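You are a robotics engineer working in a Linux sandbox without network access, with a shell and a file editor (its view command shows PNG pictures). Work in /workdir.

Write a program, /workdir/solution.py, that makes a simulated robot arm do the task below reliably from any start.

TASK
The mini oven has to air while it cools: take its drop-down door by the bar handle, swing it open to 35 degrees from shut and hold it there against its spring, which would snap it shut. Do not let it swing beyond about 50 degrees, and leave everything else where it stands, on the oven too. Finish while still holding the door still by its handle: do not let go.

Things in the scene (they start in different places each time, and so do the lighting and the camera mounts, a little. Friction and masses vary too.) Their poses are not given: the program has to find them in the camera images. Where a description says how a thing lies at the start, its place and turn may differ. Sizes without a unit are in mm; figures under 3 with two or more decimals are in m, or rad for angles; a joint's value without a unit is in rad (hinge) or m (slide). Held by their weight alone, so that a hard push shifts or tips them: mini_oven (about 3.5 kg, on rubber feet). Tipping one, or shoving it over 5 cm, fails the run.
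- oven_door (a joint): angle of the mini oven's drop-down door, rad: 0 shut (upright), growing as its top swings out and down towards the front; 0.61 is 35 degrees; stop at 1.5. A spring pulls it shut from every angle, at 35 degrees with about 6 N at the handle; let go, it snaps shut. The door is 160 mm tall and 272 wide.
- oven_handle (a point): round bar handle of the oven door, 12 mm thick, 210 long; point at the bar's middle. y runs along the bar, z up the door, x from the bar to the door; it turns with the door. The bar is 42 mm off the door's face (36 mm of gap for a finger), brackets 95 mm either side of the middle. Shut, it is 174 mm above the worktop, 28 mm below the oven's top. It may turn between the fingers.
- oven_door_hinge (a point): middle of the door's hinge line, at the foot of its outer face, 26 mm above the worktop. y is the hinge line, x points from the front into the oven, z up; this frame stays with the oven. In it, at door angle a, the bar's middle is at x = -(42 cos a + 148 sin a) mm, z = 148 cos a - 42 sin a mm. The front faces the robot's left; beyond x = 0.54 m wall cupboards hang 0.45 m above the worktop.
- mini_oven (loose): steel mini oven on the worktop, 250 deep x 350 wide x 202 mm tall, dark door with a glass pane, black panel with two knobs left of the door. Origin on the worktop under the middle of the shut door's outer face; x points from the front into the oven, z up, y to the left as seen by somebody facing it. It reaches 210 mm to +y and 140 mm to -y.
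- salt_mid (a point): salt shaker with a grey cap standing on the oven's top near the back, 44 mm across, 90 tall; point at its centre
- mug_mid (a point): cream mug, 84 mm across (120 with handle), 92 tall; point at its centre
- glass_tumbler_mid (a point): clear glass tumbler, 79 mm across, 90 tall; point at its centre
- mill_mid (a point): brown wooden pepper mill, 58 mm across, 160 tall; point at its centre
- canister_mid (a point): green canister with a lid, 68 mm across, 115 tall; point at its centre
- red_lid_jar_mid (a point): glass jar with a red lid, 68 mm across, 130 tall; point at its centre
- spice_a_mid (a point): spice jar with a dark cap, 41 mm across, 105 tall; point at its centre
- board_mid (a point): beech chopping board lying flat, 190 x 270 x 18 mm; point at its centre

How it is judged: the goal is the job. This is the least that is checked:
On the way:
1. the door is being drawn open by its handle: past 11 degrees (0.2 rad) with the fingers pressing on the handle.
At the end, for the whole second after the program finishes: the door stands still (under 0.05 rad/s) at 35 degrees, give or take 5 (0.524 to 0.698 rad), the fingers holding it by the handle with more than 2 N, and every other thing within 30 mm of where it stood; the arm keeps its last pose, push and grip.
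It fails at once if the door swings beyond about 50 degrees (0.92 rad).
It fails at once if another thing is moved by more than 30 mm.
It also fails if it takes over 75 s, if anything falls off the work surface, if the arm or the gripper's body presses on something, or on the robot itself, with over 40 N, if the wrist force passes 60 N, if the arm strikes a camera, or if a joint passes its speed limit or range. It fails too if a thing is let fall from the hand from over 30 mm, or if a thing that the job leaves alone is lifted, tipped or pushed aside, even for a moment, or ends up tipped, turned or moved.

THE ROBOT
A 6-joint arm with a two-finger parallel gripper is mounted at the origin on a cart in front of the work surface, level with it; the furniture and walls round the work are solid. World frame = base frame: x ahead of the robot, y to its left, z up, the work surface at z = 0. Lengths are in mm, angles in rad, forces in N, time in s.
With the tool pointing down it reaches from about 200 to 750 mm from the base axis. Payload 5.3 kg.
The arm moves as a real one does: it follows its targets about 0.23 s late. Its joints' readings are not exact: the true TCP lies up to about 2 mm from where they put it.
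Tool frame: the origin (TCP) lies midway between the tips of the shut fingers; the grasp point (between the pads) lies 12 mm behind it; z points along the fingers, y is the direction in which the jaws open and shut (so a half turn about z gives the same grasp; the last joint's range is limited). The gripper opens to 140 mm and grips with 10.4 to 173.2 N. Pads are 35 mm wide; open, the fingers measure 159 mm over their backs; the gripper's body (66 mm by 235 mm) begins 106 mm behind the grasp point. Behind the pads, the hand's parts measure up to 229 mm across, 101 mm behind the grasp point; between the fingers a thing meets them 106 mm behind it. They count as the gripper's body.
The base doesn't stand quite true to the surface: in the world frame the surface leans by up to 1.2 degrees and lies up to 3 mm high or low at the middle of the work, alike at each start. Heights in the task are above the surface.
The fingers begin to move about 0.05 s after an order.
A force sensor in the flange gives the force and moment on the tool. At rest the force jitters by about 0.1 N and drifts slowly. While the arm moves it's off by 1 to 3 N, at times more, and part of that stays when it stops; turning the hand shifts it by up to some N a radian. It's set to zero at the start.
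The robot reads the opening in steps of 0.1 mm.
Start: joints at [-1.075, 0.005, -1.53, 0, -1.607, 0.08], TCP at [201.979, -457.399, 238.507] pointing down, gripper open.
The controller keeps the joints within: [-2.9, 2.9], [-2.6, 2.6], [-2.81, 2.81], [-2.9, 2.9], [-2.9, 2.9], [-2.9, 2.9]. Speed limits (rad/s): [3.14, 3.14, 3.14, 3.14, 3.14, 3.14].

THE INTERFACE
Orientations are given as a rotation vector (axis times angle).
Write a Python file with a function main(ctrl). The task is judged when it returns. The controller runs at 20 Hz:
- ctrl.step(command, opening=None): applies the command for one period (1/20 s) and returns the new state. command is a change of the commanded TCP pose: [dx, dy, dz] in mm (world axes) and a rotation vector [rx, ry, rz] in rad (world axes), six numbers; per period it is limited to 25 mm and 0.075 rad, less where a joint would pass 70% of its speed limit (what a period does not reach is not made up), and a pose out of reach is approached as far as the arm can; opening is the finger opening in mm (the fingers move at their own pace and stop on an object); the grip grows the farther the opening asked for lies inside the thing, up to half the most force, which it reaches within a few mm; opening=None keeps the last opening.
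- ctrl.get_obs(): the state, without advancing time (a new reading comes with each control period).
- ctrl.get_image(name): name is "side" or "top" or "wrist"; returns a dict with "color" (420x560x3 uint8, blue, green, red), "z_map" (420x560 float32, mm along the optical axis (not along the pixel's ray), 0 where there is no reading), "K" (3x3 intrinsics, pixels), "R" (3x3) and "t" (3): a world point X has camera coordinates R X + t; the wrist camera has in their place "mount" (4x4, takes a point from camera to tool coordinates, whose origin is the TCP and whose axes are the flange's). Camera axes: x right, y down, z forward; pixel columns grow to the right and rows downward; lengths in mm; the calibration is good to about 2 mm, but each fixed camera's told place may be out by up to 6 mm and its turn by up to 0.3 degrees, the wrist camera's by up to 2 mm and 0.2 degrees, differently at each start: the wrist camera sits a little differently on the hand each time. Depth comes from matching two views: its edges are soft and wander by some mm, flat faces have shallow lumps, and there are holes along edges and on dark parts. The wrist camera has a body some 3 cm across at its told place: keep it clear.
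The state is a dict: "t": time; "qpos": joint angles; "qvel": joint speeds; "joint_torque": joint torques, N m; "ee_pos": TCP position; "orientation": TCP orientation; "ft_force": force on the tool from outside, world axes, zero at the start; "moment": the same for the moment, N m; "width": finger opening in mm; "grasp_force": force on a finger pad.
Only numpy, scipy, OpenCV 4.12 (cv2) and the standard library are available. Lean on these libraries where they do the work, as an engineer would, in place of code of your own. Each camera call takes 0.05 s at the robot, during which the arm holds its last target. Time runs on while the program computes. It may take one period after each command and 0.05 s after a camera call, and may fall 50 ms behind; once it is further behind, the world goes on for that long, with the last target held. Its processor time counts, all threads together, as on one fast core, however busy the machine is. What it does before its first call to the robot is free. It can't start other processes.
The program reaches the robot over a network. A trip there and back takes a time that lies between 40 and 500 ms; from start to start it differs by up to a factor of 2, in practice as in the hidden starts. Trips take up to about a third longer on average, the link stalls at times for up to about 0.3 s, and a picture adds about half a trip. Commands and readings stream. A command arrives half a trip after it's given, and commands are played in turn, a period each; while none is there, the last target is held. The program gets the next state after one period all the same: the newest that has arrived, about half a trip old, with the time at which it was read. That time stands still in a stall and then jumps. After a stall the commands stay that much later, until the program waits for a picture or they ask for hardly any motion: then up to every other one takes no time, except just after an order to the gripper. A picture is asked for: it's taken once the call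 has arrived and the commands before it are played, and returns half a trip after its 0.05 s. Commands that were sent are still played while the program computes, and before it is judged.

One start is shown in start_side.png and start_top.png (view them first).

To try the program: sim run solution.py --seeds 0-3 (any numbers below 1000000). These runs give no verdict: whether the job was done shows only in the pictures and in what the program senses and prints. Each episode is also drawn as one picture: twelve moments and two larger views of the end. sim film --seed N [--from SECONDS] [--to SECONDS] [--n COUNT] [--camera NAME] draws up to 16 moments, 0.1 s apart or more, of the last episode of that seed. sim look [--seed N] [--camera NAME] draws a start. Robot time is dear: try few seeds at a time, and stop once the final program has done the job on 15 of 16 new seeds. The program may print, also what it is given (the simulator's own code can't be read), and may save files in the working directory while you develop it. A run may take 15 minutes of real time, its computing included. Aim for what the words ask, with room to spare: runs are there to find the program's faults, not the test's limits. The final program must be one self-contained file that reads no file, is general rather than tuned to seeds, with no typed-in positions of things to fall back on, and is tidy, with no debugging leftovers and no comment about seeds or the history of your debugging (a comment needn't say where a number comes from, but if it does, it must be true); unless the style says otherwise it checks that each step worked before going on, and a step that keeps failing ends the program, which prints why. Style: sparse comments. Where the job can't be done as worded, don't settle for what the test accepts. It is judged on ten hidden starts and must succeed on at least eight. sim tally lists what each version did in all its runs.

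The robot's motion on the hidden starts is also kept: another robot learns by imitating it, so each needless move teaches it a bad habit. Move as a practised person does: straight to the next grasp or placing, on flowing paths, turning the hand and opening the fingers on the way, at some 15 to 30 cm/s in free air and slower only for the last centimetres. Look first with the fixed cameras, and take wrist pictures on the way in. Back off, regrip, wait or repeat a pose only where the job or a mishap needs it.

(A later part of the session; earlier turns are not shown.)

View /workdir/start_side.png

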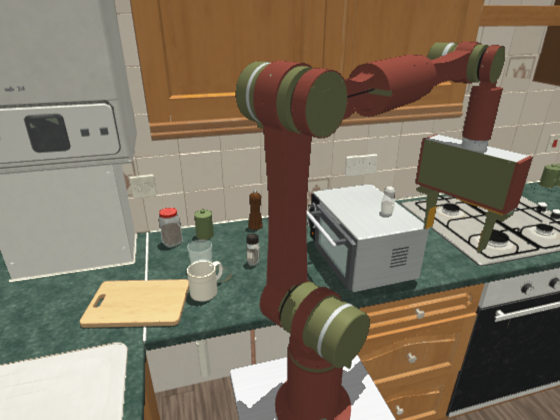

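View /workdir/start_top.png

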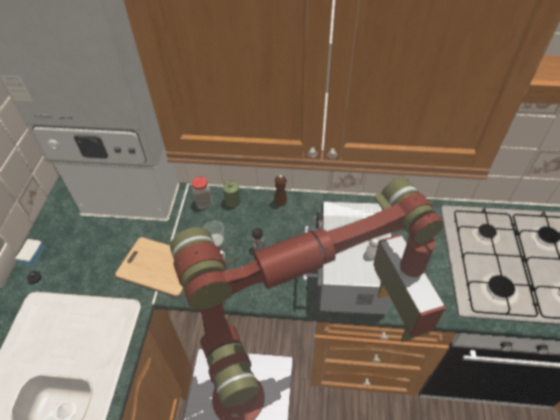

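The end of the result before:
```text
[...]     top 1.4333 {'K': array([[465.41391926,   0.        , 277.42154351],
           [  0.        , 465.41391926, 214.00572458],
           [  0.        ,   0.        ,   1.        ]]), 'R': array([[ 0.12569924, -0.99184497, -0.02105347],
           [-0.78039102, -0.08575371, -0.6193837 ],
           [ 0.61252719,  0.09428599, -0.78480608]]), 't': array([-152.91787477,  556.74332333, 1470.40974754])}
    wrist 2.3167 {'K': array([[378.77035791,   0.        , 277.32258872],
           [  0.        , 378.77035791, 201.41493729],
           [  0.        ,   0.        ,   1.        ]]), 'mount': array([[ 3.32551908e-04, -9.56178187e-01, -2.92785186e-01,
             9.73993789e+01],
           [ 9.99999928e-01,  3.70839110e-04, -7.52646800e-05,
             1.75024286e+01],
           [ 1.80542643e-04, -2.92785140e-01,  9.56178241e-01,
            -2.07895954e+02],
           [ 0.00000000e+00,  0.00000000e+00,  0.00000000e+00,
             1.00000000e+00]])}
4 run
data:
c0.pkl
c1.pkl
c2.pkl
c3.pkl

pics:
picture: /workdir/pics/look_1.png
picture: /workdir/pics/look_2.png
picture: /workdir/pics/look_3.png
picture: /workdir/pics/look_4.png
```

```bash
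cd /workdir; cat > v.py <<'E'
import pickle,cv2,numpy as np
rows=[]
for k in range(4):
    d=pickle.load(open(f'data/c{k}.pkl','rb'))
    rows.append(np.hstack([d[n]['color'] for n in('side','top','wrist')]))
    if k==0:
        for n in('side','top'):
            print(n,-d[n]['R'].T@d[n]['t'])
cv2.imwrite('a.png',np.vstack(rows))
ims=[cv2.imread(f'pics/look_{i}.png') for i in range(1,5)]
print([i.shape for i in ims])
cv2.imwrite('b.png',np.vstack(ims))
E
python3 v.py; python3 -c "import matplotlib; print(1)"
```

View /workdir/a.png

View /workdir/b.png

```text
side [-558.09589825  224.97671522  758.10488058]
top [-446.96680598 -242.56706646 1495.60480167]
[(420, 560, 3), (420, 560, 3), (420, 560, 3), (420, 560, 3)]
Traceback (most recent call last):
  File "<string>", line 1, in <module>
    import matplotlib; print(1)
    ^^^^^^^^^^^^^^^^^
ModuleNotFoundError: No module named 'matplotlib'
```

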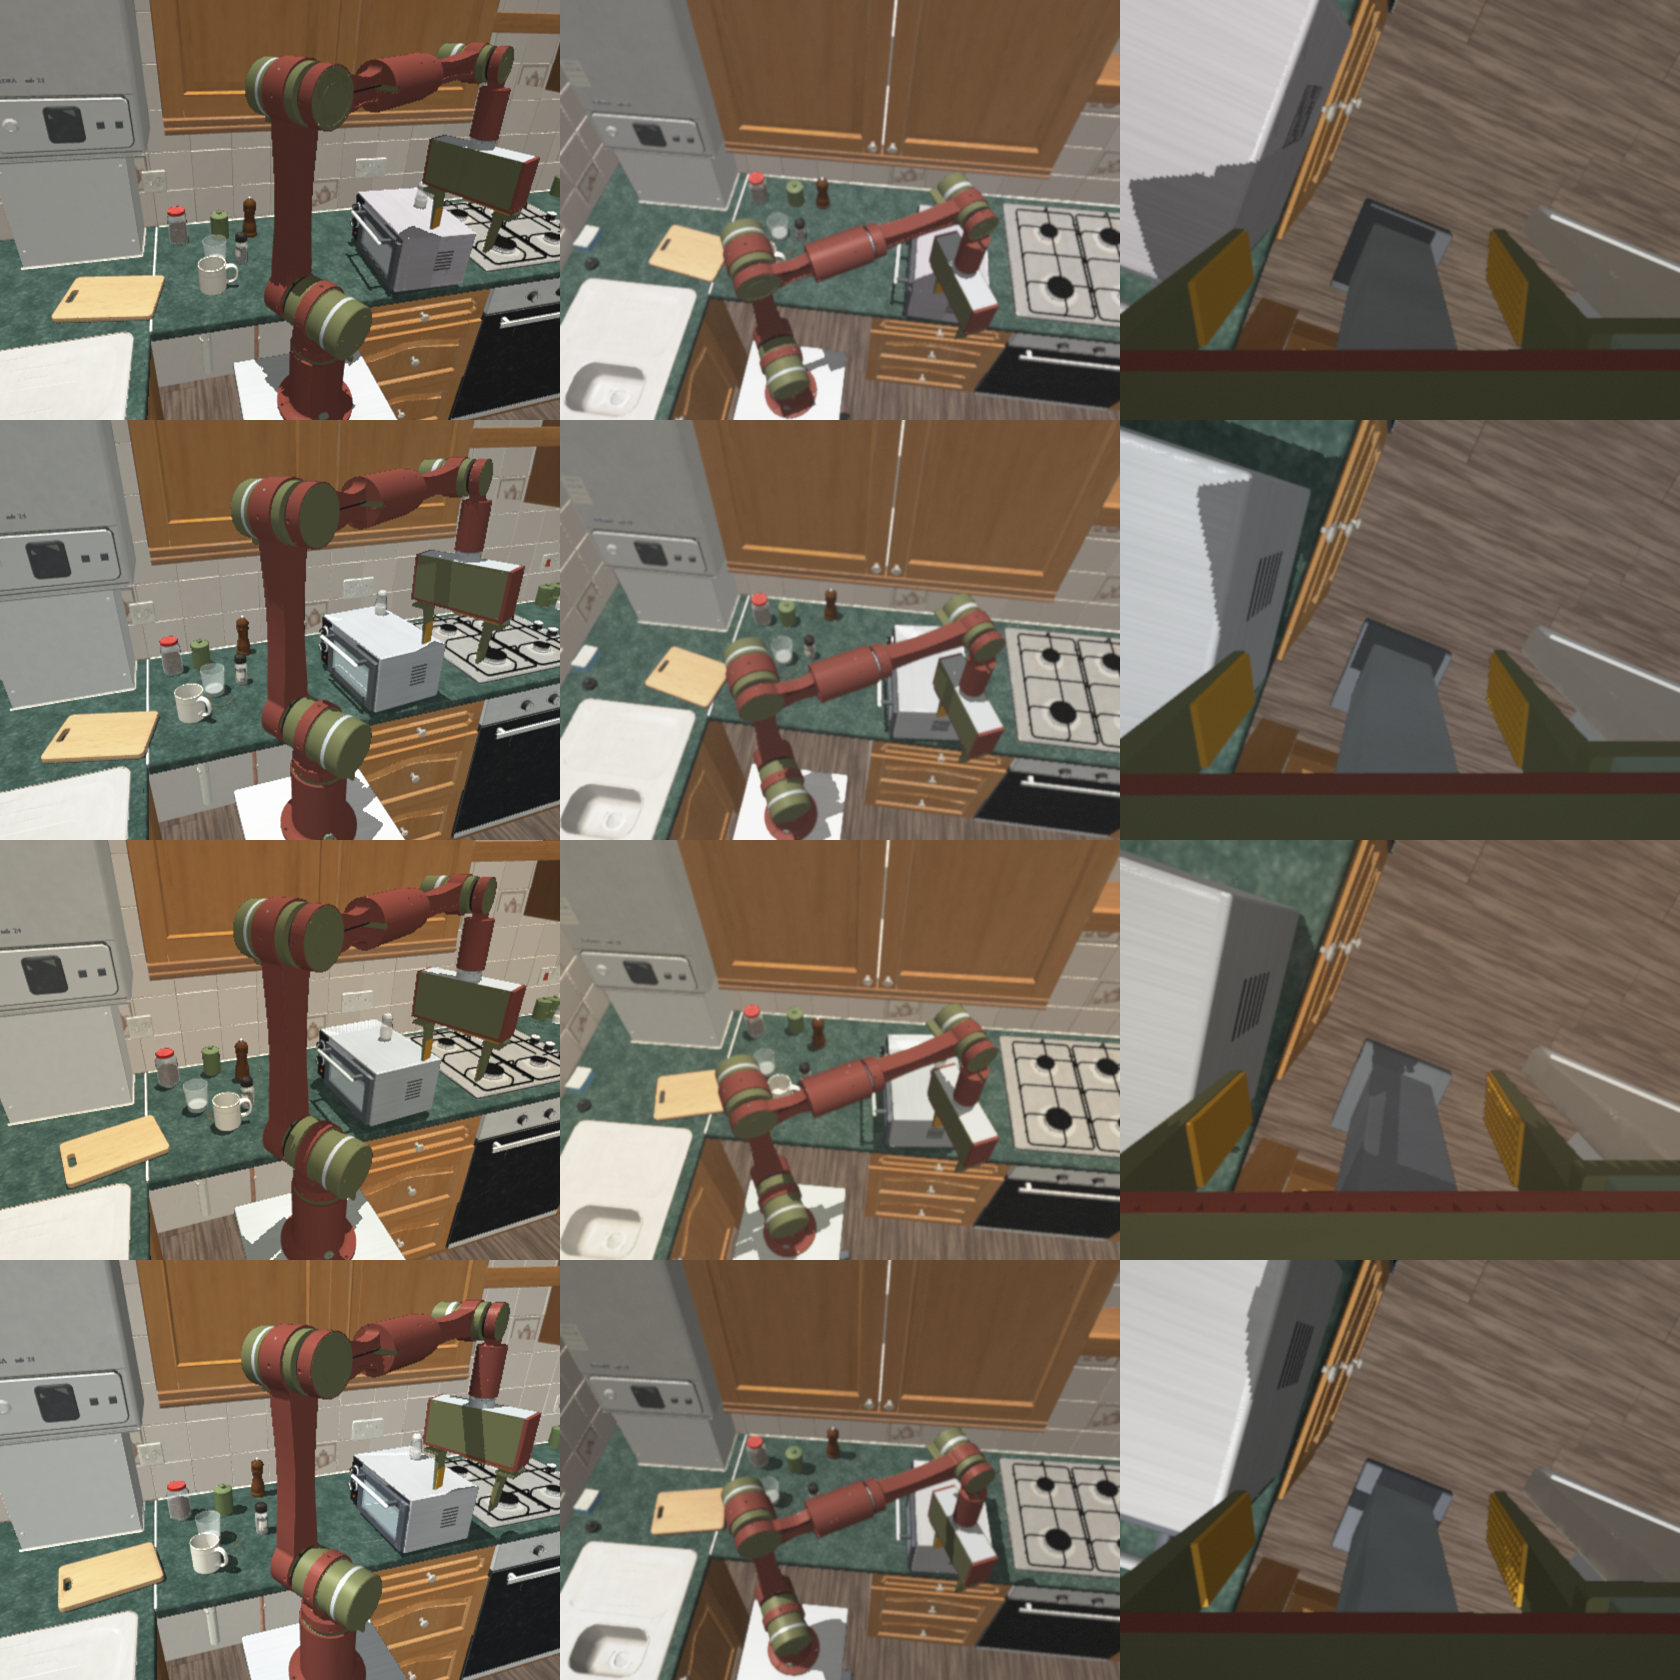

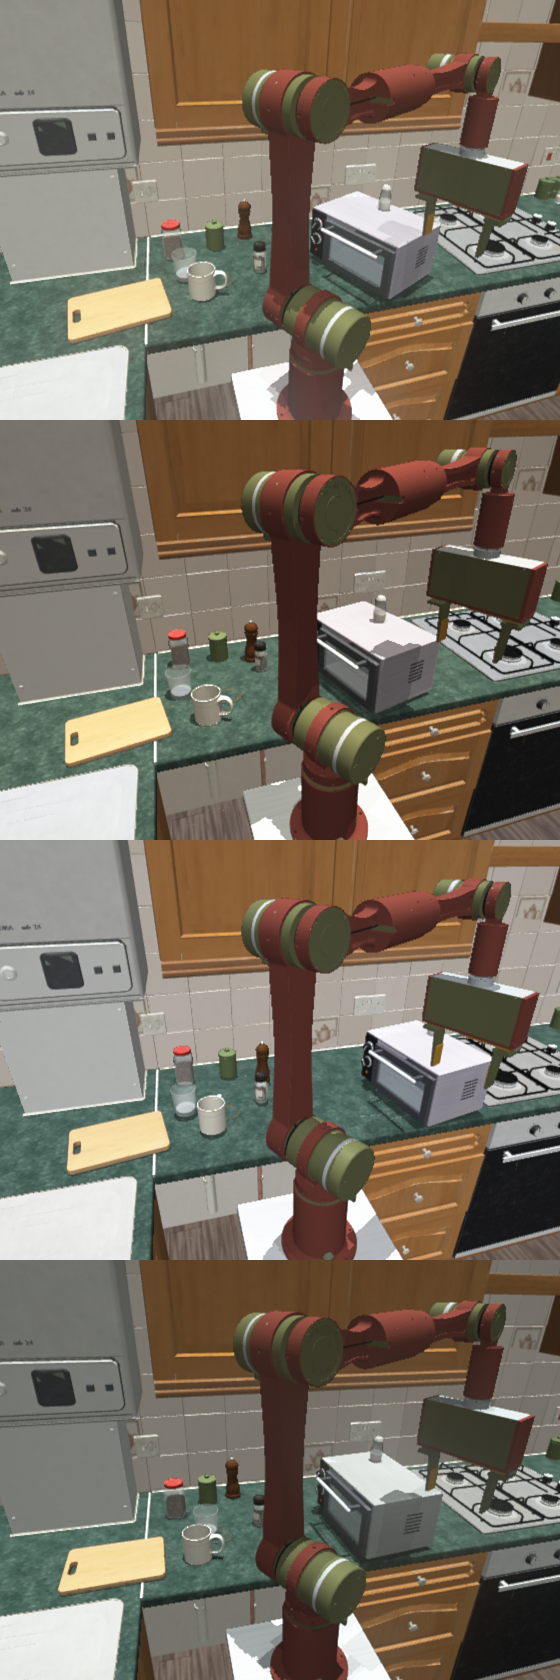

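```bash
cd /workdir; cat > v2.py <<'E'
import pickle,cv2,numpy as np
def cloud(im):
    z=im['z_map'];K=im['K'];v,u=np.indices(z.shape)
    P=np.stack([(u-K[0,2])/K[0,0]*z,(v-K[1,2])/K[1,1]*z,z],-1)
    return (P-im['t'])@im['R'],z>0
rows=[]
for k in range(4):
    d=pickle.load(open(f'data/c{k}.pkl','rb'))
    r=[]
    for n in('side','top'):
        P,ok=cloud(d[n]);p=P[ok]
        p=p[(p[:,2]>-20)&(p[:,2]<330)]; p=p[np.argsort(p[:,2])]
        img=np.zeros((500,700,3),np.uint8)
        col=cv2.applyColorMap(np.clip((p[:,2]+20)/350*255,0,255).astype(np.uint8)[:,None],cv2.COLORMAP_TURBO)[:,0]
        for q,c in zip(p,col):
            cv2.circle(img,(int((400-q[1])*.65),int((850-q[0])*.65)),1,c.tolist(),-1)
        for x in range(100,900,100): cv2.putText(img,str(x),(0,int((850-x)*.65)),0,.4,(255,255,255))
        for y in range(-600,400,100): cv2.putText(img,'|'+str(y),(int((400-y)*.65),490),0,.4,(255,255,255))
        r.append(img)
    P,ok=cloud(d['side'])
    h=cv2.applyColorMap(np.clip((P[...,2]+20)/350*255,0,255).astype(np.uint8),cv2.COLORMAP_TURBO);h[~ok]=0
    r.append(cv2.resize(h[150:330,300:480],(500,500),interpolation=0))
    rows.append(np.hstack(r))
cv2.imwrite('a.png',np.vstack(rows))
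E
python3 v2.py
```

View /workdir/a.png

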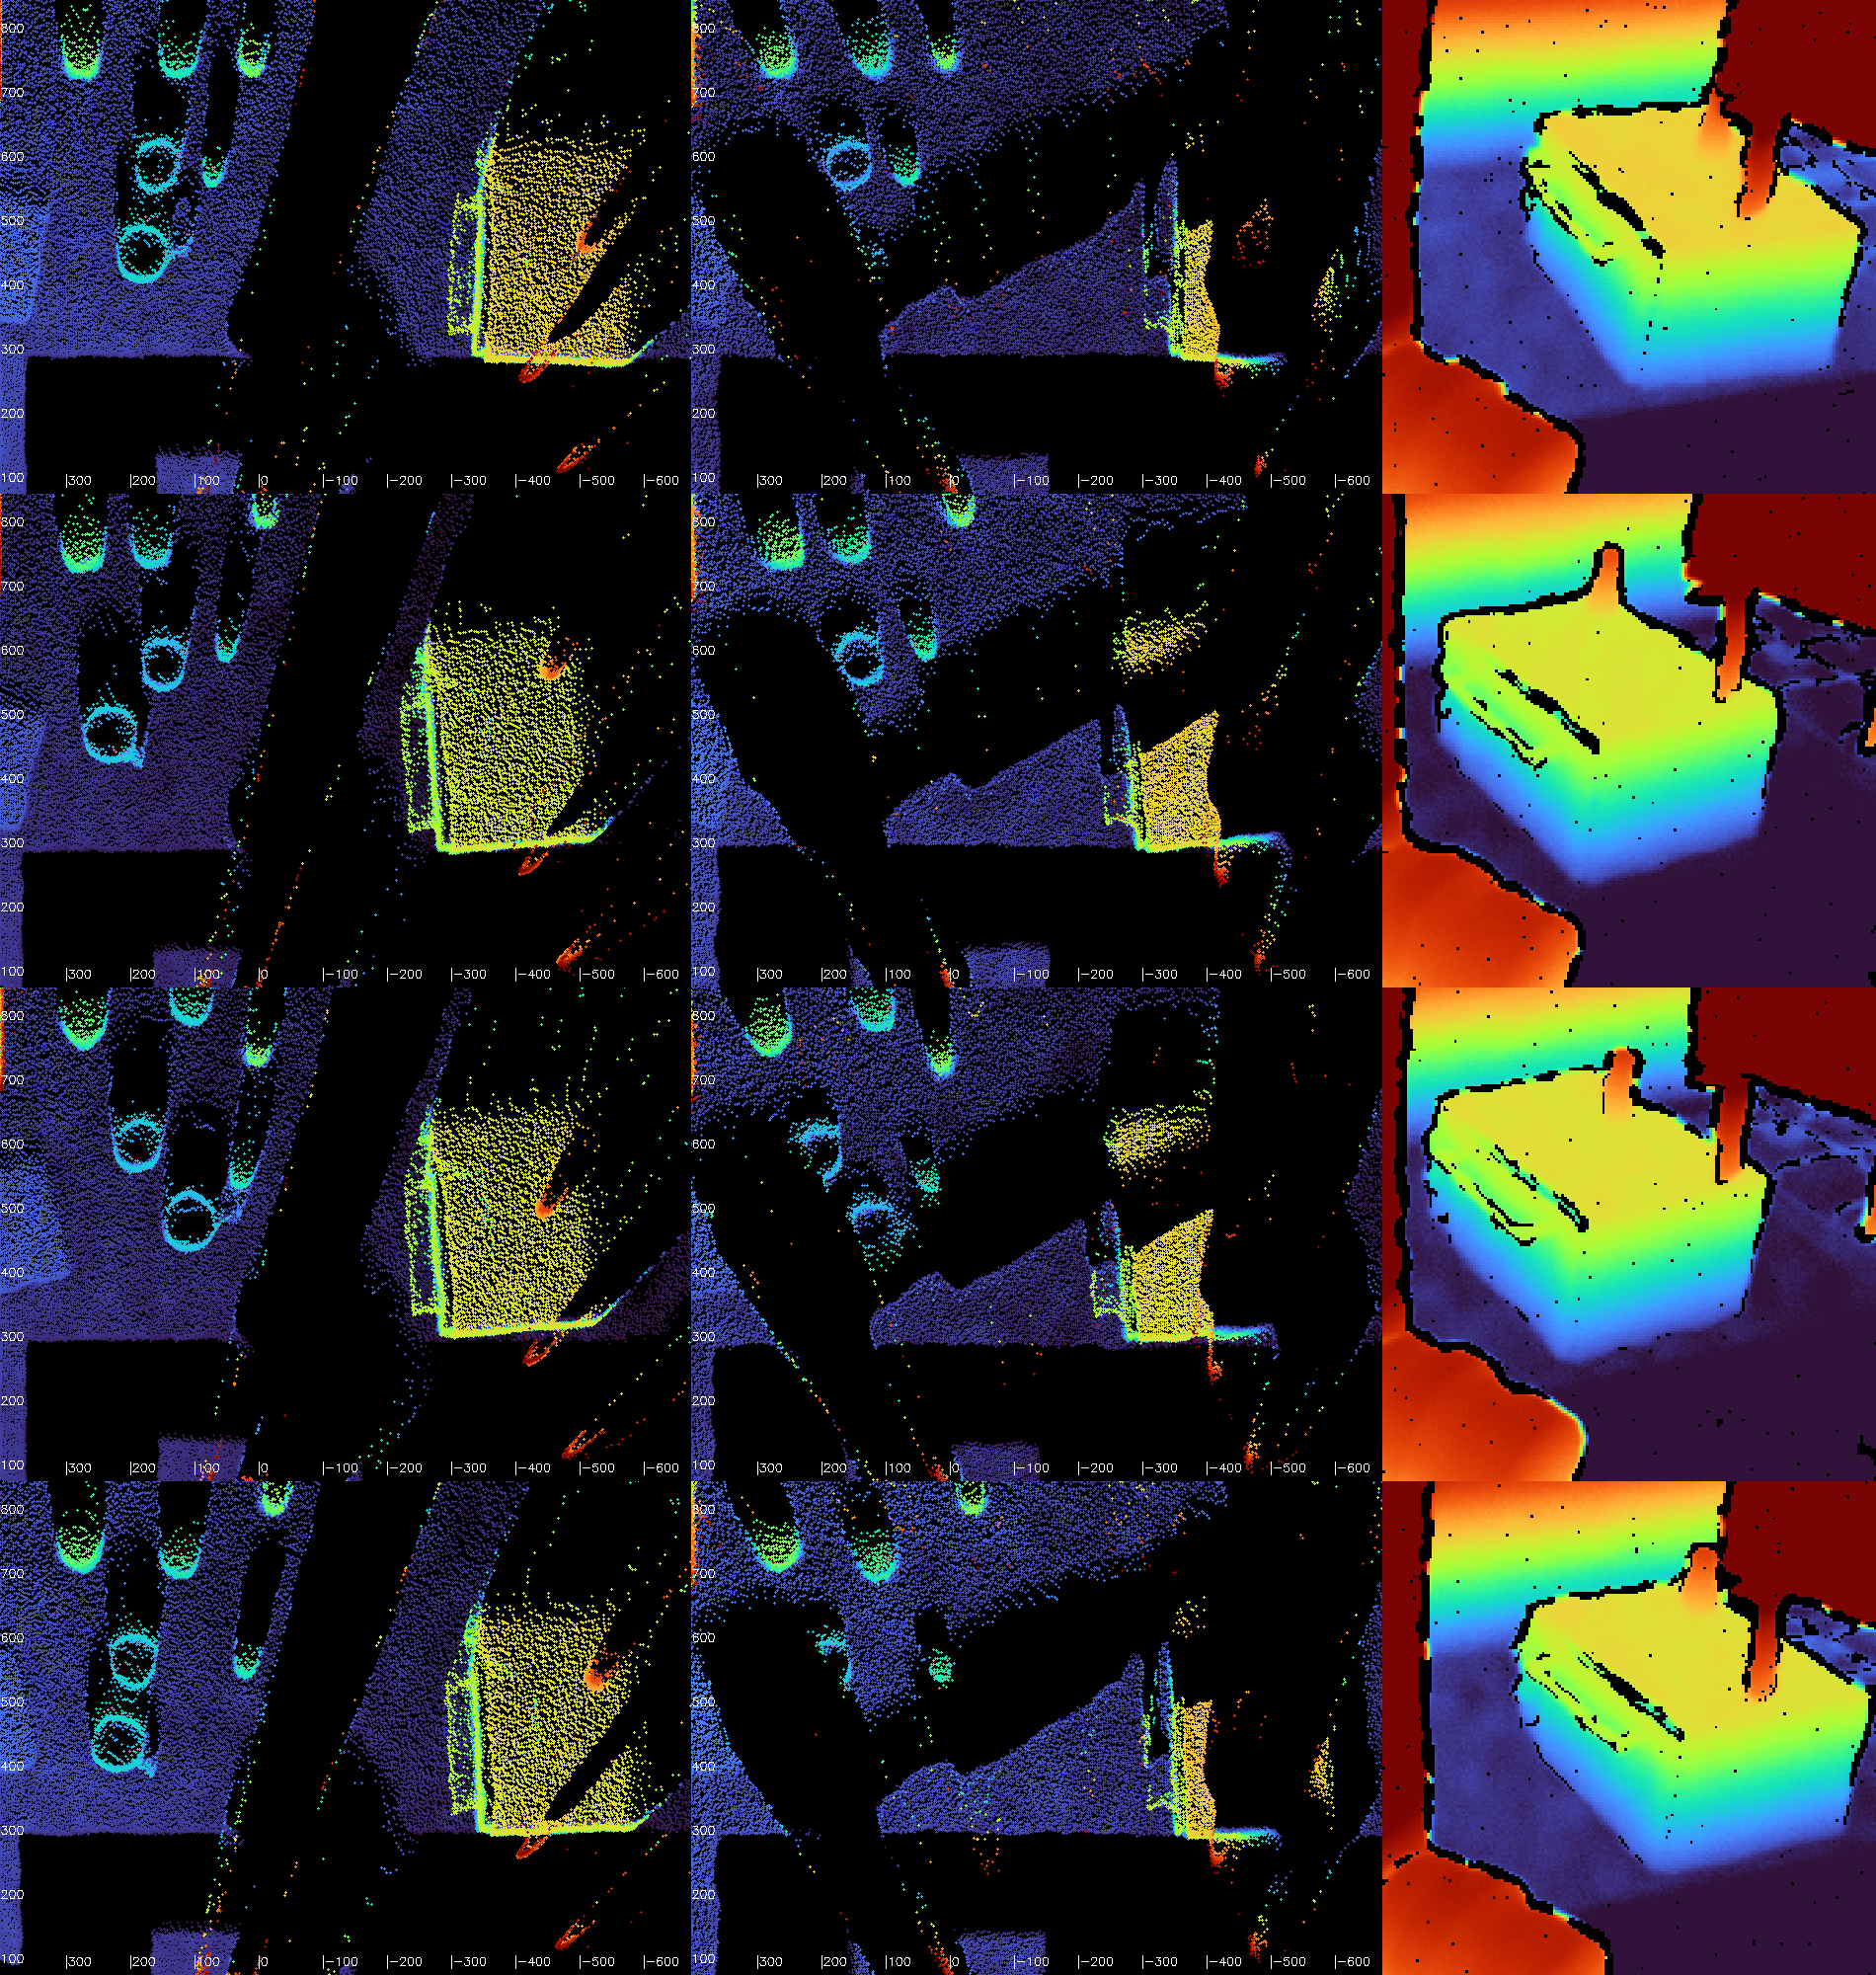

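```bash
cd /workdir; cat > solution.py <<'E'
"""Open the mini oven's drop-down door to 35 degrees by its handle and hold it there."""
import cv2
import numpy as np
from scipy.optimize import least_squares
from scipy.spatial.transform import Rotation

DT = 0.05

# Oven frame: origin on the worktop under the door, x into the oven, y along the hinge, z up.
OVEN_LOW = np.array([0.0, -140.0, 0.0])
OVEN_HIGH = np.array([250.0, 210.0, 202.0])
HINGE = np.array([0.0, 0.0, 26.0])
BAR_ARM = np.array([-42.0, 0.0, 148.0])
BAR_RADIUS = 6.0
DOOR_GOAL = np.radians(35)
CUPBOARD_X = 540.0

HAND_TILT = np.radians(20)
GRASP_DEPTH = 14.0
APPROACH_OPENING = 34.0


class Failure(Exception):
    pass


class Frame:
    def __init__(self, rot, origin):
        self.rot, self.origin = rot, origin

    def to_world(self, p):
        return self.rot.apply(p) + self.origin

    def to_local(self, p):
        return self.rot.inv().apply(p - self.origin)


def bar_at(angle):
    return HINGE + Rotation.from_rotvec([0, -angle, 0]).apply(BAR_ARM)


def camera_points(image):
    z, K = image["z_map"].astype(float), image["K"]
    v, u = np.indices(z.shape)
    points = np.dstack([(u - K[0, 2]) / K[0, 0] * z, (v - K[1, 2]) / K[1, 1] * z, z])
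    return points[z > 0]


def thin(points, count):
    return points[::max(1, len(points) // count)]


def fit_worktop(points):
    """Frame whose xy plane is the worktop."""
    near = points[(np.abs(points[:, 2]) < 25) & (np.hypot(points[:, 0], points[:, 1]) < 900)]
    if len(near) < 1000:
        raise Failure("the worktop is not in view")
    near = thin(near, 3000)
    A = np.c_[near[:, :2], np.ones(len(near))]
    a, b, c = least_squares(lambda k: A @ k - near[:, 2], np.zeros(3), jac=lambda k: A,
                            loss="cauchy", f_scale=2.0).x
    return Frame(Rotation.from_rotvec([b, -a, 0]), np.array([0, 0, c]))


def box_distance(p):
    d = np.maximum(OVEN_LOW - p, p - OVEN_HIGH)
    return np.linalg.norm(np.maximum(d, 0), axis=1) + np.minimum(d.max(axis=1), 0)


def upright_frame(pose):
    x, y, z, yaw = pose
    return Frame(Rotation.from_rotvec([0, 0, yaw]), np.array([x, y, z]))


def find_oven(image):
    """Oven frame from a fixed camera: find its flat top, then fit its box."""
    world = (camera_points(image) - image["t"]) @ image["R"]
    worktop = fit_worktop(world)
    points = worktop.to_local(world)
    reach, cell = 900, 10
    points = points[(np.abs(points[:, :2]).max(axis=1) < reach) & (points[:, 2] > 20)]

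    level = points[np.abs(points[:, 2] - OVEN_HIGH[2]) < 10]
    grid = np.zeros((2 * reach // cell,) * 2, np.uint8)
    grid[tuple(((level[:, :2] + reach) // cell).astype(int).T)] = 1
    grid = cv2.morphologyEx(grid, cv2.MORPH_CLOSE, np.ones((2, 2), np.uint8), anchor=(0, 0))
    grid = cv2.morphologyEx(grid, cv2.MORPH_OPEN, np.ones((5, 5), np.uint8))
    count, labels, stats, _ = cv2.connectedComponentsWithStats(grid)
    if count < 2:
        raise Failure("the oven's top is not in view")
    top = np.argwhere(labels == 1 + np.argmax(stats[1:, cv2.CC_STAT_AREA])) * cell - reach
    centre = np.r_[top.mean(axis=0), 0]

    points = points[(np.linalg.norm((points - centre)[:, :2], axis=1) < 300)
                    & (points[:, 2] < OVEN_HIGH[2] + 15)]
    points = thin(points, 1200)
    middle = (OVEN_LOW + OVEN_HIGH) / 2 * [1, 1, 0]

    def residual(pose):
        return box_distance(upright_frame(pose).to_local(points))

    fits = []
    for yaw in np.radians([-115, -90, -65]):
        pose = np.r_[centre - Rotation.from_rotvec([0, 0, yaw]).apply(middle), yaw]
        for scale in (20.0, 3.0):
            fit = least_squares(residual, pose, loss="cauchy", f_scale=scale,
                                x_scale=[1, 1, 1, 0.005], ftol=1e-4, max_nfev=25)
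            pose = fit.x
        fits.append(fit)
    best = min(fits, key=lambda f: f.cost)
    oven = upright_frame(best.x)
    local = oven.to_local(points[np.abs(best.fun) < 6])
    walls = local[local[:, 2] < OVEN_HIGH[2] - 20]
    on_front = np.sum(walls[:, 0] < OVEN_LOW[0] + 6)
    on_side = np.sum(walls[:, 1] < OVEN_LOW[1] + 6)
    print('fit', len(local) / len(points), on_front, on_side, [round(f.cost) for f in fits])
    if len(local) < 0.6 * len(points) or min(on_front, on_side) < 25:
        raise Failure("nothing in view has the oven's shape")
    return Frame(worktop.rot * oven.rot, worktop.to_world(oven.origin))
E
cat > t.py <<'E'
import pickle,time,glob
from solution import *
for k in range(4):
    d=pickle.load(open(f'data/c{k}.pkl','rb'))
    for n in('side','top'):
        t=time.process_time()
        try:
            o=find_oven(d[n]); print(k,n,o.to_world(bar_at(0)).round(1),o.rot.as_euler('xyz',degrees=True).round(2),time.process_time()-t)
        except Failure as e: print(e)
    im=d['top'];w=(camera_points(im)-im['t'])@im['R']
    c=w[(w[:,2]>440)&(w[:,2]<900)&(w[:,0]>480)&(w[:,0]<620)&(abs(w[:,1]+130)<250)]
    print('cup',np.percentile(c[:,0],[.1,1,10,50]),np.percentile(c[:,2],[.1,1,5]))
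E
OMP_NUM_THREADS=1 python3 t.py
```

```text
fit 0.8818255908720456 219 422 [4054, 4054, 4054]
0 side [ 434.3 -304.   172.1] [  0.41   0.74 -92.23] 0.11234675400000005
fit 0.7657657657657657 153 448 [6772, 6562, 6772]
0 top [ 437.  -312.4  168.7] [  0.23   0.79 -92.92] 0.10909958200000003
cup [551.01537761 566.42986068 570.7651135  574.97664725] [447.31492874 466.96251843 491.44127902]
fit 0.9087301587301587 262 403 [3811, 3811, 3811]
1 side [ 429.3 -233.7  159.1] [  0.25   1.11 -85.3 ] 0.07846137199999992
fit 0.8305471124620061 104 416 [5242, 5242, 5242]
1 top [ 430.  -242.4  171.7] [  0.43   1.04 -84.6 ] 0.09192434100000013
cup [552.54335135 567.83021454 571.9567483  575.98758906] [446.04922159 468.27749515 493.57001902]
fit 0.8914604948124502 268 390 [4182, 4182, 4182]
2 side [ 444.  -238.1  163.6] [  0.44   0.92 -85.36] 0.07070476799999992
fit 0.817398119122257 89 374 [5749, 5749, 5749]
2 top [ 436.6 -227.   166.1] [  0.43   1.15 -85.69] 0.07280809399999999
cup [547.15175103 561.21786733 565.26230504 569.19772907] [445.7480196  464.96493881 490.17885964]
fit 0.8769349845201239 266 405 [4333, 4333, 4333]
3 side [ 438.9 -302.5  165.9] [  0.71   1.26 -87.62] 0.09808232100000014
the oven's top is not in view
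cup [550.28285361 566.09277376 570.14415765 574.05944096] [448.86528631 474.56239424 498.41645358]
```

```bash
cd /workdir; cat >> solution.py <<'E'


def hand_rotation(oven):
    """Fingers down and leaning towards the door, jaws across the bar, camera on the far side."""
    z = np.array([np.sin(HAND_TILT), 0, -np.cos(HAND_TILT)])
    x = np.array([0.0, 1.0, 0.0])
    return oven.rot * Rotation.from_matrix(np.column_stack([x, np.cross(z, x), z]))


def bezier(*points):
    def curve(s):
        p = np.array(points)
        while len(p) > 1:
            p = (1 - s) * p[:-1] + s * p[1:]
        return p[0]
    return curve


def ease(u):
    return u * u * (3 - 2 * u)


class Arm:
    """Streams absolute targets to the controller, which takes changes."""

    def __init__(self, ctrl):
        self.ctrl = ctrl
        self.obs = ctrl.get_obs()
        self.pos = np.array(self.obs["ee_pos"], float)
        self.rot = Rotation.from_rotvec(self.obs["orientation"])
        self.log = []

    def step(self, pos, rot, opening=None):
        command = np.r_[pos - self.pos, (rot * self.rot.inv()).as_rotvec()]
        self.obs = self.ctrl.step(command, opening)
        self.pos, self.rot = pos, rot
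        self.log.append((pos, self.obs))

    def hold(self, seconds, opening=None):
        for _ in range(round(seconds / DT)):
            self.step(self.pos, self.rot, opening)

    def follow(self, path, rot, seconds, opening=None):
        start = self.rot
        turn = (rot * start.inv()).as_rotvec()
        steps = int(np.ceil(max(seconds, np.linalg.norm(turn) / 0.8) / DT))
        for i in range(1, steps + 1):
            s = ease(i / steps)
            self.step(path(s), Rotation.from_rotvec(s * turn) * start, opening)

    def tool(self):
        return Frame(Rotation.from_rotvec(self.obs["orientation"]), np.array(self.obs["ee_pos"]))


def go_to_lookout(arm, oven):
    """Swing over the oven's near corner to just above the bar, closing the jaws on the way."""
    hand = hand_rotation(oven)
    goal = oven.to_world(bar_at(0)) + hand.apply([-40, 0, -60])
    via = (arm.pos + goal) / 2 + oven.rot.apply([-20, -20, 50])
    arm.follow(bezier(arm.pos, via, goal), hand, np.linalg.norm(goal - arm.pos) / 200, APPROACH_OPENING)
E
cp solution.py c2.py; cat >> c2.py <<'E'

def main(ctrl):
    import pickle,os
    arm=Arm(ctrl)
    side=ctrl.get_image('side')
    oven=find_oven(side)
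    print(oven.to_world(bar_at(0)),oven.rot.as_euler('xyz',degrees=True))
    go_to_lookout(arm,oven)
    arm.hold(.3)
    w=ctrl.get_image('wrist'); o=ctrl.get_obs()
    arm.hold(1.0)
    w2=ctrl.get_image('wrist'); o2=ctrl.get_obs()
    print(o['t'],o['ee_pos']-arm.pos,o2['ee_pos']-arm.pos,o['width'],o2['qpos'],o2['ft_force'])
    k=len(os.listdir('/workdir/data'))
    pickle.dump(dict(side=side,wrist=w,obs=o,w2=w2,o2=o2,log=arm.log),open(f'/workdir/data/c{k}.pkl','wb'))
E
sim run c2.py --seeds 4-6
```

```text
seed 4: ran (6.45 s)
  peaks (forces smoothed over 0.04 s; joint_speed as a share of its limit): {'wrist_N': 1.05, 'joint_speed': 0.2}
  printed:
    fit 0.86 405 244 [4920, 4920, 4920]
    [ 396.30421708 -249.50736226  160.79057936] [  0.67399776   0.96724945 -66.4273938 ]
    3.275 [-0.26906395 -0.52625533  0.63068196] [ 0.03915748 -0.26496069  0.48810329] 34.036 [-0.27540279 -0.48038959 -2.04188048 -0.25275541 -1.36194703 -0.65934904] [6.30493357 0.15751544 1.76902024]
seed 5: ran (6.53 s)
  peaks (forces smoothed over 0.04 s; joint_speed as a share of its limit): {'wrist_N': 1.53, 'joint_speed': 0.31}
  printed:
    fit 0.8969790859798605 291 366 [4112, 4112, 4112]
    [ 415.3096822  -180.60570135  170.32329042] [  0.68176796   1.01761088 -75.79308945]
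    3.2833 [-0.24003192 -0.5778862   2.01044419] [ 0.07910628 -0.26474763  0.42456231] 34.036 [-1.96182304e-03 -4.26862836e-01 -1.99476838e+00 -3.18860032e-01
     -1.48127722e+00 -2.33859288e-01] [-2.90072884 -2.65073327 -0.52902079]
seed 6: ran (6.91 s)
  peaks (forces smoothed over 0.04 s; joint_speed as a share of its limit): {'wrist_N': 0.99, 'joint_speed': 0.19}
  printed:
    fit 0.866390041493776 338 316 [4581, 4581, 4581]
    [ 412.89971707 -379.24881981  167.61504068] [  0.70340989   0.90360705 -79.91766268]
    3.4583 [-0.41532907 -0.40578591  0.73486219] [ 0.07652962 -0.28881313  0.48344655] 34.036 [-0.50210111 -0.22395982 -1.84335779 -0.25875997 -1.30707712 -0.6353003 ] [-6.08216825 -2.83747649 -1.36660102]
seed 4 drawn, picture: /workdir/pics/film_7_4.png
seed 5 drawn, picture: /workdir/pics/film_7_5.png
seed 6 drawn, picture: /workdir/pics/film_7_6.png
3 run
```

```bash
cd /workdir; cat > v3.py <<'E'
import pickle,sys
from solution import *
rows=[]
for k in (4,5,6):
    d=pickle.load(open(f'data/c{k}.pkl','rb'))
    oven=find_oven(d['side']); w=d['wrist'];o=d['obs']
    c=camera_points(w)@w['mount'][:3,:3].T+w['mount'][:3,3]
    p=oven.to_local(Rotation.from_rotvec(o['orientation']).apply(c)+o['ee_pos'])
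    z=cv2.applyColorMap(np.clip((w['z_map']-150)/350*255,0,255).astype(np.uint8),cv2.COLORMAP_TURBO);z[w['z_map']==0]=0
    img=np.zeros((420,560,3),np.uint8)
    q=p[abs(p[:,1])<80]
    col=cv2.applyColorMap(((q[:,1]+80)/160*255).astype(np.uint8)[:,None],cv2.COLORMAP_TURBO)[:,0]
    u=((q[:,0]+80)*4).astype(int);v=((225-q[:,2])*4).astype(int);m=(u>=0)&(u<560)&(v>=0)&(v<420)
    img[v[m],u[m]]=col[m]
    cv2.circle(img,(38*4,51*4),24,(255,255,255));cv2.rectangle(img,(320,23*4),(600,500),(255,255,255))
    rows.append(np.hstack([w['color'],z,img]))
    if k==4:
        for pos,ob in d['log'][::3]: print(round(ob['t'],2),pos.round(0),ob['ee_pos'].round(1),ob['width'],ob['ft_force'].round(1))
cv2.imwrite('a.png',np.vstack(rows))
E
python3 v3.py
```

View /workdir/a.png

View /workdir/pics/film_7_6.png

```text
fit 0.8969790859798605 291 366 [4112, 4112, 4112]
0.58 [ 202. -456.  238.] [ 201.9 -457.1  238. ] 140.298 [ 0.3 -0.1 -0.1]
0.72 [ 206. -446.  241.] [ 201.9 -457.1  238. ] 140.298 [-0.1 -0.2 -0. ]
0.87 [ 214. -427.  246.] [ 201.9 -457.1  238. ] 140.298 [ 0.3 -0.2 -0.2]
0.96 [ 226. -399.  251.] [ 201.9 -457.1  238. ] 140.298 [-0.3  0.1  0. ]
1.18 [ 242. -367.  256.] [ 203.1 -455.6  238.4] 93.13000000000001 [-0.6 -0.8  0.1]
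1.32 [ 260. -332.  258.] [ 205.9 -447.5  240.3] 50.786 [-0.7 -0.8 -0.6]
1.48 [ 281. -296.  257.] [ 211.9 -431.6  244.5] 34.706 [ 0.5 -2.  -0.4]
1.64 [ 303. -262.  253.] [ 224.3 -404.6  250.4] 34.036 [-0.2  0.1 -0.8]
1.78 [ 325. -231.  247.] [ 238.2 -376.   254.7] 34.036 [-2.6 -2.6  0. ]
1.93 [ 344. -205.  239.] [ 254.7 -344.2  257.4] 34.036 [-1.1 -0.5 -0.1]
2.05 [ 360. -185.  232.] [ 270.9 -315.2  257.7] 34.036 [ 1.  -1.2  1.1]
2.22 [ 369. -174.  228.] [ 293.9 -277.3  254.9] 34.036 [-1.2 -0.2  0.2]
2.36 [ 371. -172.  227.] [ 313.8 -247.4  250.1] 34.036 [-3.7 -1.6 -0.2]
2.52 [ 371. -172.  227.] [ 334.5 -218.1  243. ] 34.036 [-2.3 -1.7 -0.6]
3.33 [ 371. -172.  227.] [ 370.9 -172.1  228.2] 34.036 [-3.3 -2.5 -0.1]
3.48 [ 371. -172.  227.] [ 371.  -172.   227.5] 34.036 [-3.1 -2.5 -0.9]
3.68 [ 371. -172.  227.] [ 371.1 -172.   227.1] 34.036 [-2.8 -2.4 -0.8]
3.8 [ 371. -172.  227.] [ 371.1 -171.9  227.1] 34.036 [-2.8 -2.6 -0.8]
3.98 [ 371. -172.  227.] [ 371.2 -171.9  227. ] 34.036 [-2.9 -2.6 -0.8]
4.11 [ 371. -172.  227.] [ 371.1 -171.9  227. ] 34.036 [-2.8 -2.7 -0.4]
4.18 [ 371. -172.  227.] [ 371.1 -171.9  227. ] 34.036 [-2.7 -2.5 -0.7]
fit 0.86 405 244 [4920, 4920, 4920]
fit 0.866390041493776 338 316 [4581, 4581, 4581]
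```

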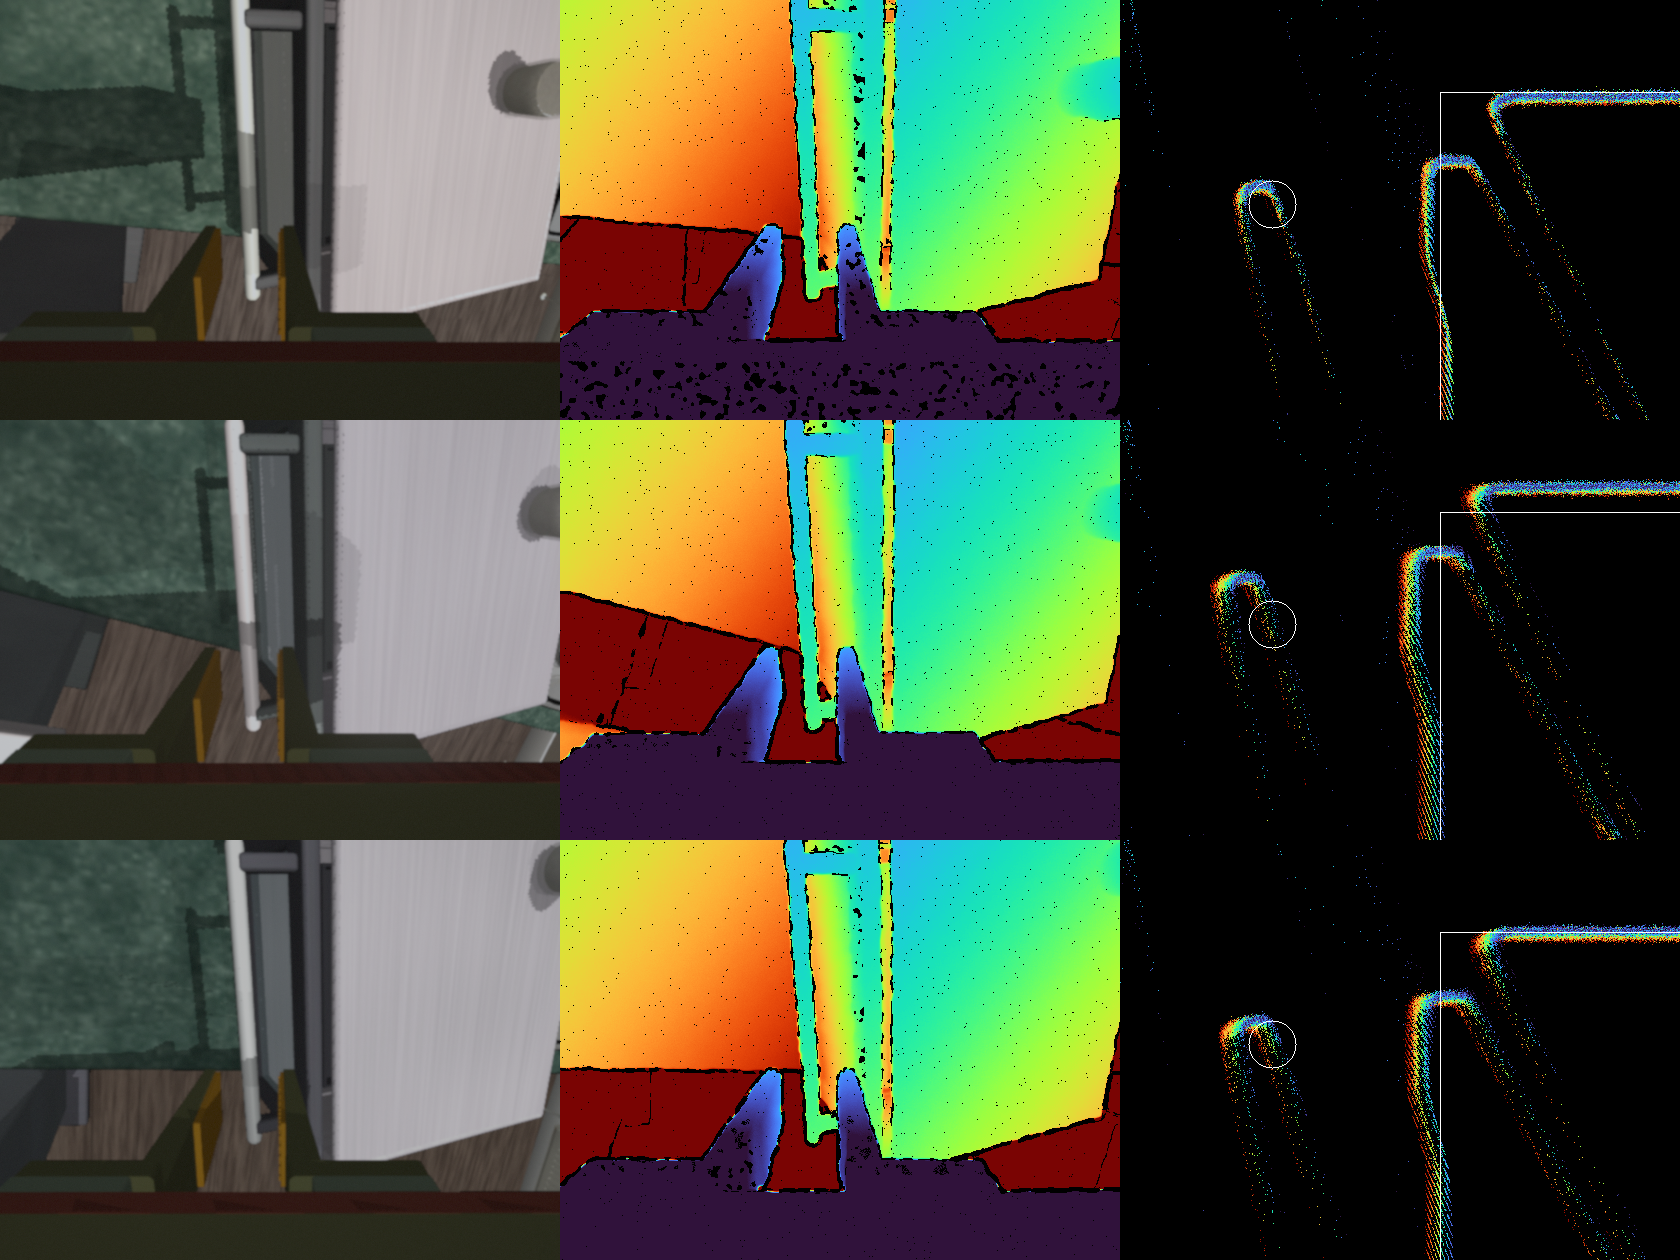

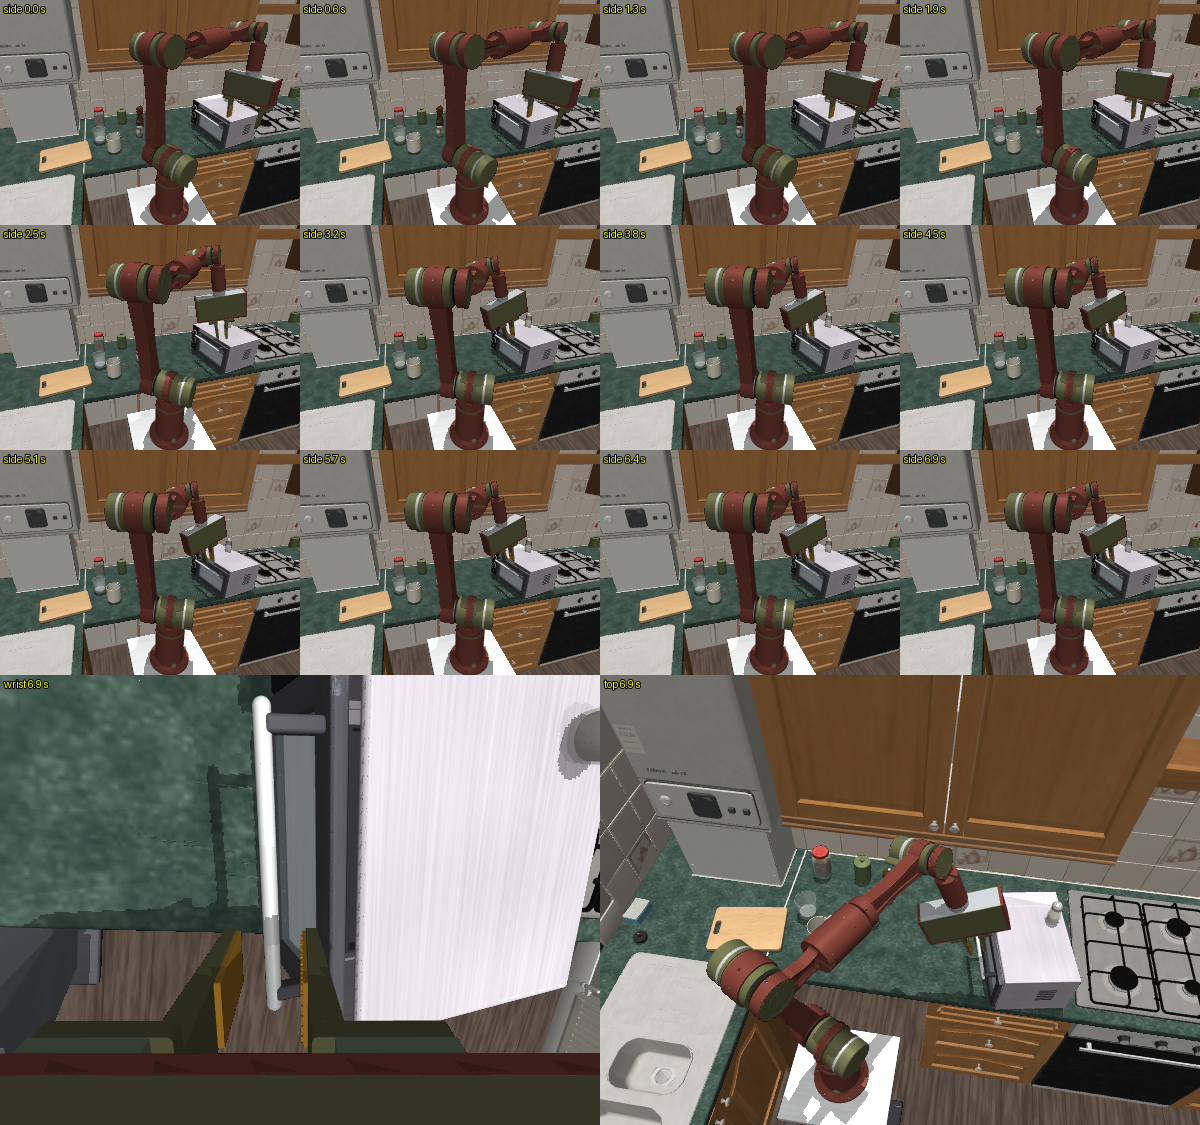

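```bash
cd /workdir; python3 - <<'E'
s=open('solution.py').read()
s=s.replace('''def hand_rotation(oven):''','''def refine_on_bar(oven, image, tool):
    """Shift and turn the oven frame so that its bar lies on the one in the wrist picture."""
    mount = image["mount"]
    points = camera_points(image) @ mount[:3, :3].T + mount[:3, 3]
    points = oven.to_local(tool.to_world(points[points[:, 2] > 15]))
    bar = bar_at(0)
    points = points[np.all(np.abs(points - bar) < [28, 70, 25], axis=1)]
    if len(points) < 300:
        raise Setback("the handle is not in the wrist picture")

    # The bar is the front-most crowd of points; the door's face may show behind it.
    edges = np.arange(-30, 31, 2.0)
    counts = np.histogram2d(*(points - bar)[:, [0, 2]].T, bins=[edges, edges])[0]
    crowd = cv2.boxFilter(counts, -1, (3, 5), normalize=False)
    crowd[np.argmax(crowd.max(axis=1) > 0.4 * crowd.max()) + 8:] = 0
    i, k = np.unravel_index(np.argmax(crowd), crowd.shape)
    guess = [bar[0] + edges[i] + 2, bar[2] + edges[k] + 2 - BAR_RADIUS, 0, 0]

    def off_axis(line, p):
        x, z, x_slope, z_slope = line
        return p[:, [0, 2]] - [x, z] - p[:, [1]] * [x_slope, z_slope]

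    def residual(line, p):
        return np.linalg.norm(off_axis(line, p), axis=1) - BAR_RADIUS

    line = np.array(guess)
    for _ in range(3):
        offset = off_axis(line, points)
        upper = points[(np.linalg.norm(offset, axis=1) < 2 * BAR_RADIUS) & (offset[:, 1] > 0)]
        if len(upper) < 300:
            raise Setback("too little of the handle is in the wrist picture")
        fit = least_squares(residual, line, args=(thin(upper, 800),), loss="soft_l1",
                            x_scale=[1, 1, 0.02, 0.02])
        line = fit.x
    print('bar', (line[:2]-bar[[0,2]]).round(1), np.degrees(line[2:]).round(2), len(upper), np.ptp(upper[:, 1]).round(), np.median(np.abs(fit.fun)).round(2))
    if np.ptp(upper[:, 1]) < 80 or np.median(np.abs(fit.fun)) > 1.5 or np.abs(line[2:]).max() > 0.1:
        raise Setback("what the wrist camera sees is not the handle")
    rot = oven.rot * Rotation.from_rotvec([0, 0, -np.arctan(line[2])])
    return Frame(rot, oven.to_world([line[0], 0, line[1]]) - rot.apply(bar))


def hand_rotation(oven):''')
s=s.replace('''class Frame:''','''class Setback(Exception):
    pass


class Frame:''')
open('solution.py','w').write(s)
E
cat > t2.py <<'E'
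import pickle,time
from solution import *
for k in (4,5,6):
    d=pickle.load(open(f'data/c{k}.pkl','rb'))
    oven=find_oven(d['side'])
    for w,o in((d['wrist'],d['obs']),(d['w2'],d['o2'])):
        tool=Frame(Rotation.from_rotvec(o['orientation']),o['ee_pos'])
        t=time.process_time();o2=refine_on_bar(oven,w,tool);t=time.process_time()-t
        c=camera_points(w)@w['mount'][:3,:3].T+w['mount'][:3,3]
        p=o2.to_local(tool.to_world(c))
        top=p[(p[:,0]>30)&(p[:,0]<80)&(abs(p[:,1])<60)&(abs(p[:,2]-202)<8)]
        f=p[(abs(p[:,0])<10)&(abs(p[:,1])<60)&(abs(p[:,2]-176)<4)]
        b=p[(abs(p[:,0]+42)<8)&(abs(p[:,2]-176)<6)]
        print(t,'top',np.median(top[:,2]),'face',np.median(f[:,0]),'near end',np.percentile(b[:,1],.3))
    for z in range(-100,0,10):
        q=c[(abs(c[:,2]-z)<2)&(abs(c[:,0])<30)&(abs(c[:,1])<70)]
        if k==5 and len(q): print(z,np.percentile(q[:,1],[2,98]).round(1),np.percentile(q[:,0],90).round(1))
E
OMP_NUM_THREADS=1 python3 t2.py
```

```text
fit 0.8969790859798605 291 366 [4112, 4112, 4112]
bar [-3.2 -1.7] [-0.64 -0.35] 2446 140.0 0.49
0.06314772599999996 top 202.32091005241034 face 0.07181117977872843 near end -103.10605079571421
bar [-1.9 -0.7] [-0.29 -0.3 ] 2581 140.0 0.47
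0.057675445999999964 top 202.01857299148617 face -0.03941448479644323 near end -105.04948780069658
fit 0.86 405 244 [4920, 4920, 4920]
bar [-7.6  5.5] [-1.85 -0.19] 2691 140.0 0.45
0.03786879399999998 top 202.4112017291006 face 0.3956452150312098 near end -107.68231616654661
bar [-6.9  6.6] [-1.08 -0.17] 2664 140.0 0.45
0.04390948200000011 top 202.1133367373735 face 0.46748445988470166 near end -109.55155505818578
-100 [-62.8  63.5] 26.5
-90 [-43.7  43.6] 20.1
-80 [-29.9  53.3] 18.4
-70 [-31.1  31. ] 18.2
-60 [-27.8  29.4] 17.8
-50 [-28.2  28.8] 18.2
-40 [-28.2  29.2] 18.1
-30 [-28.4  28.5] 18.2
-20 [-26.8  26.8] 18.0
-10 [-32.7  26. ] 18.0
fit 0.866390041493776 338 316 [4581, 4581, 4581]
bar [-5.3 -0.5] [-2.4  -0.72] 2620 140.0 0.45
0.038435610000000064 top 202.05543303810325 face 0.1469523801322498 near end -106.11684647458891
bar [-4.6  1.3] [-1.28 -0.4 ] 2610 139.0 0.48
0.047061603000000174 top 201.5509157752061 face -0.15534462210929753 near end -108.61722663070805
```

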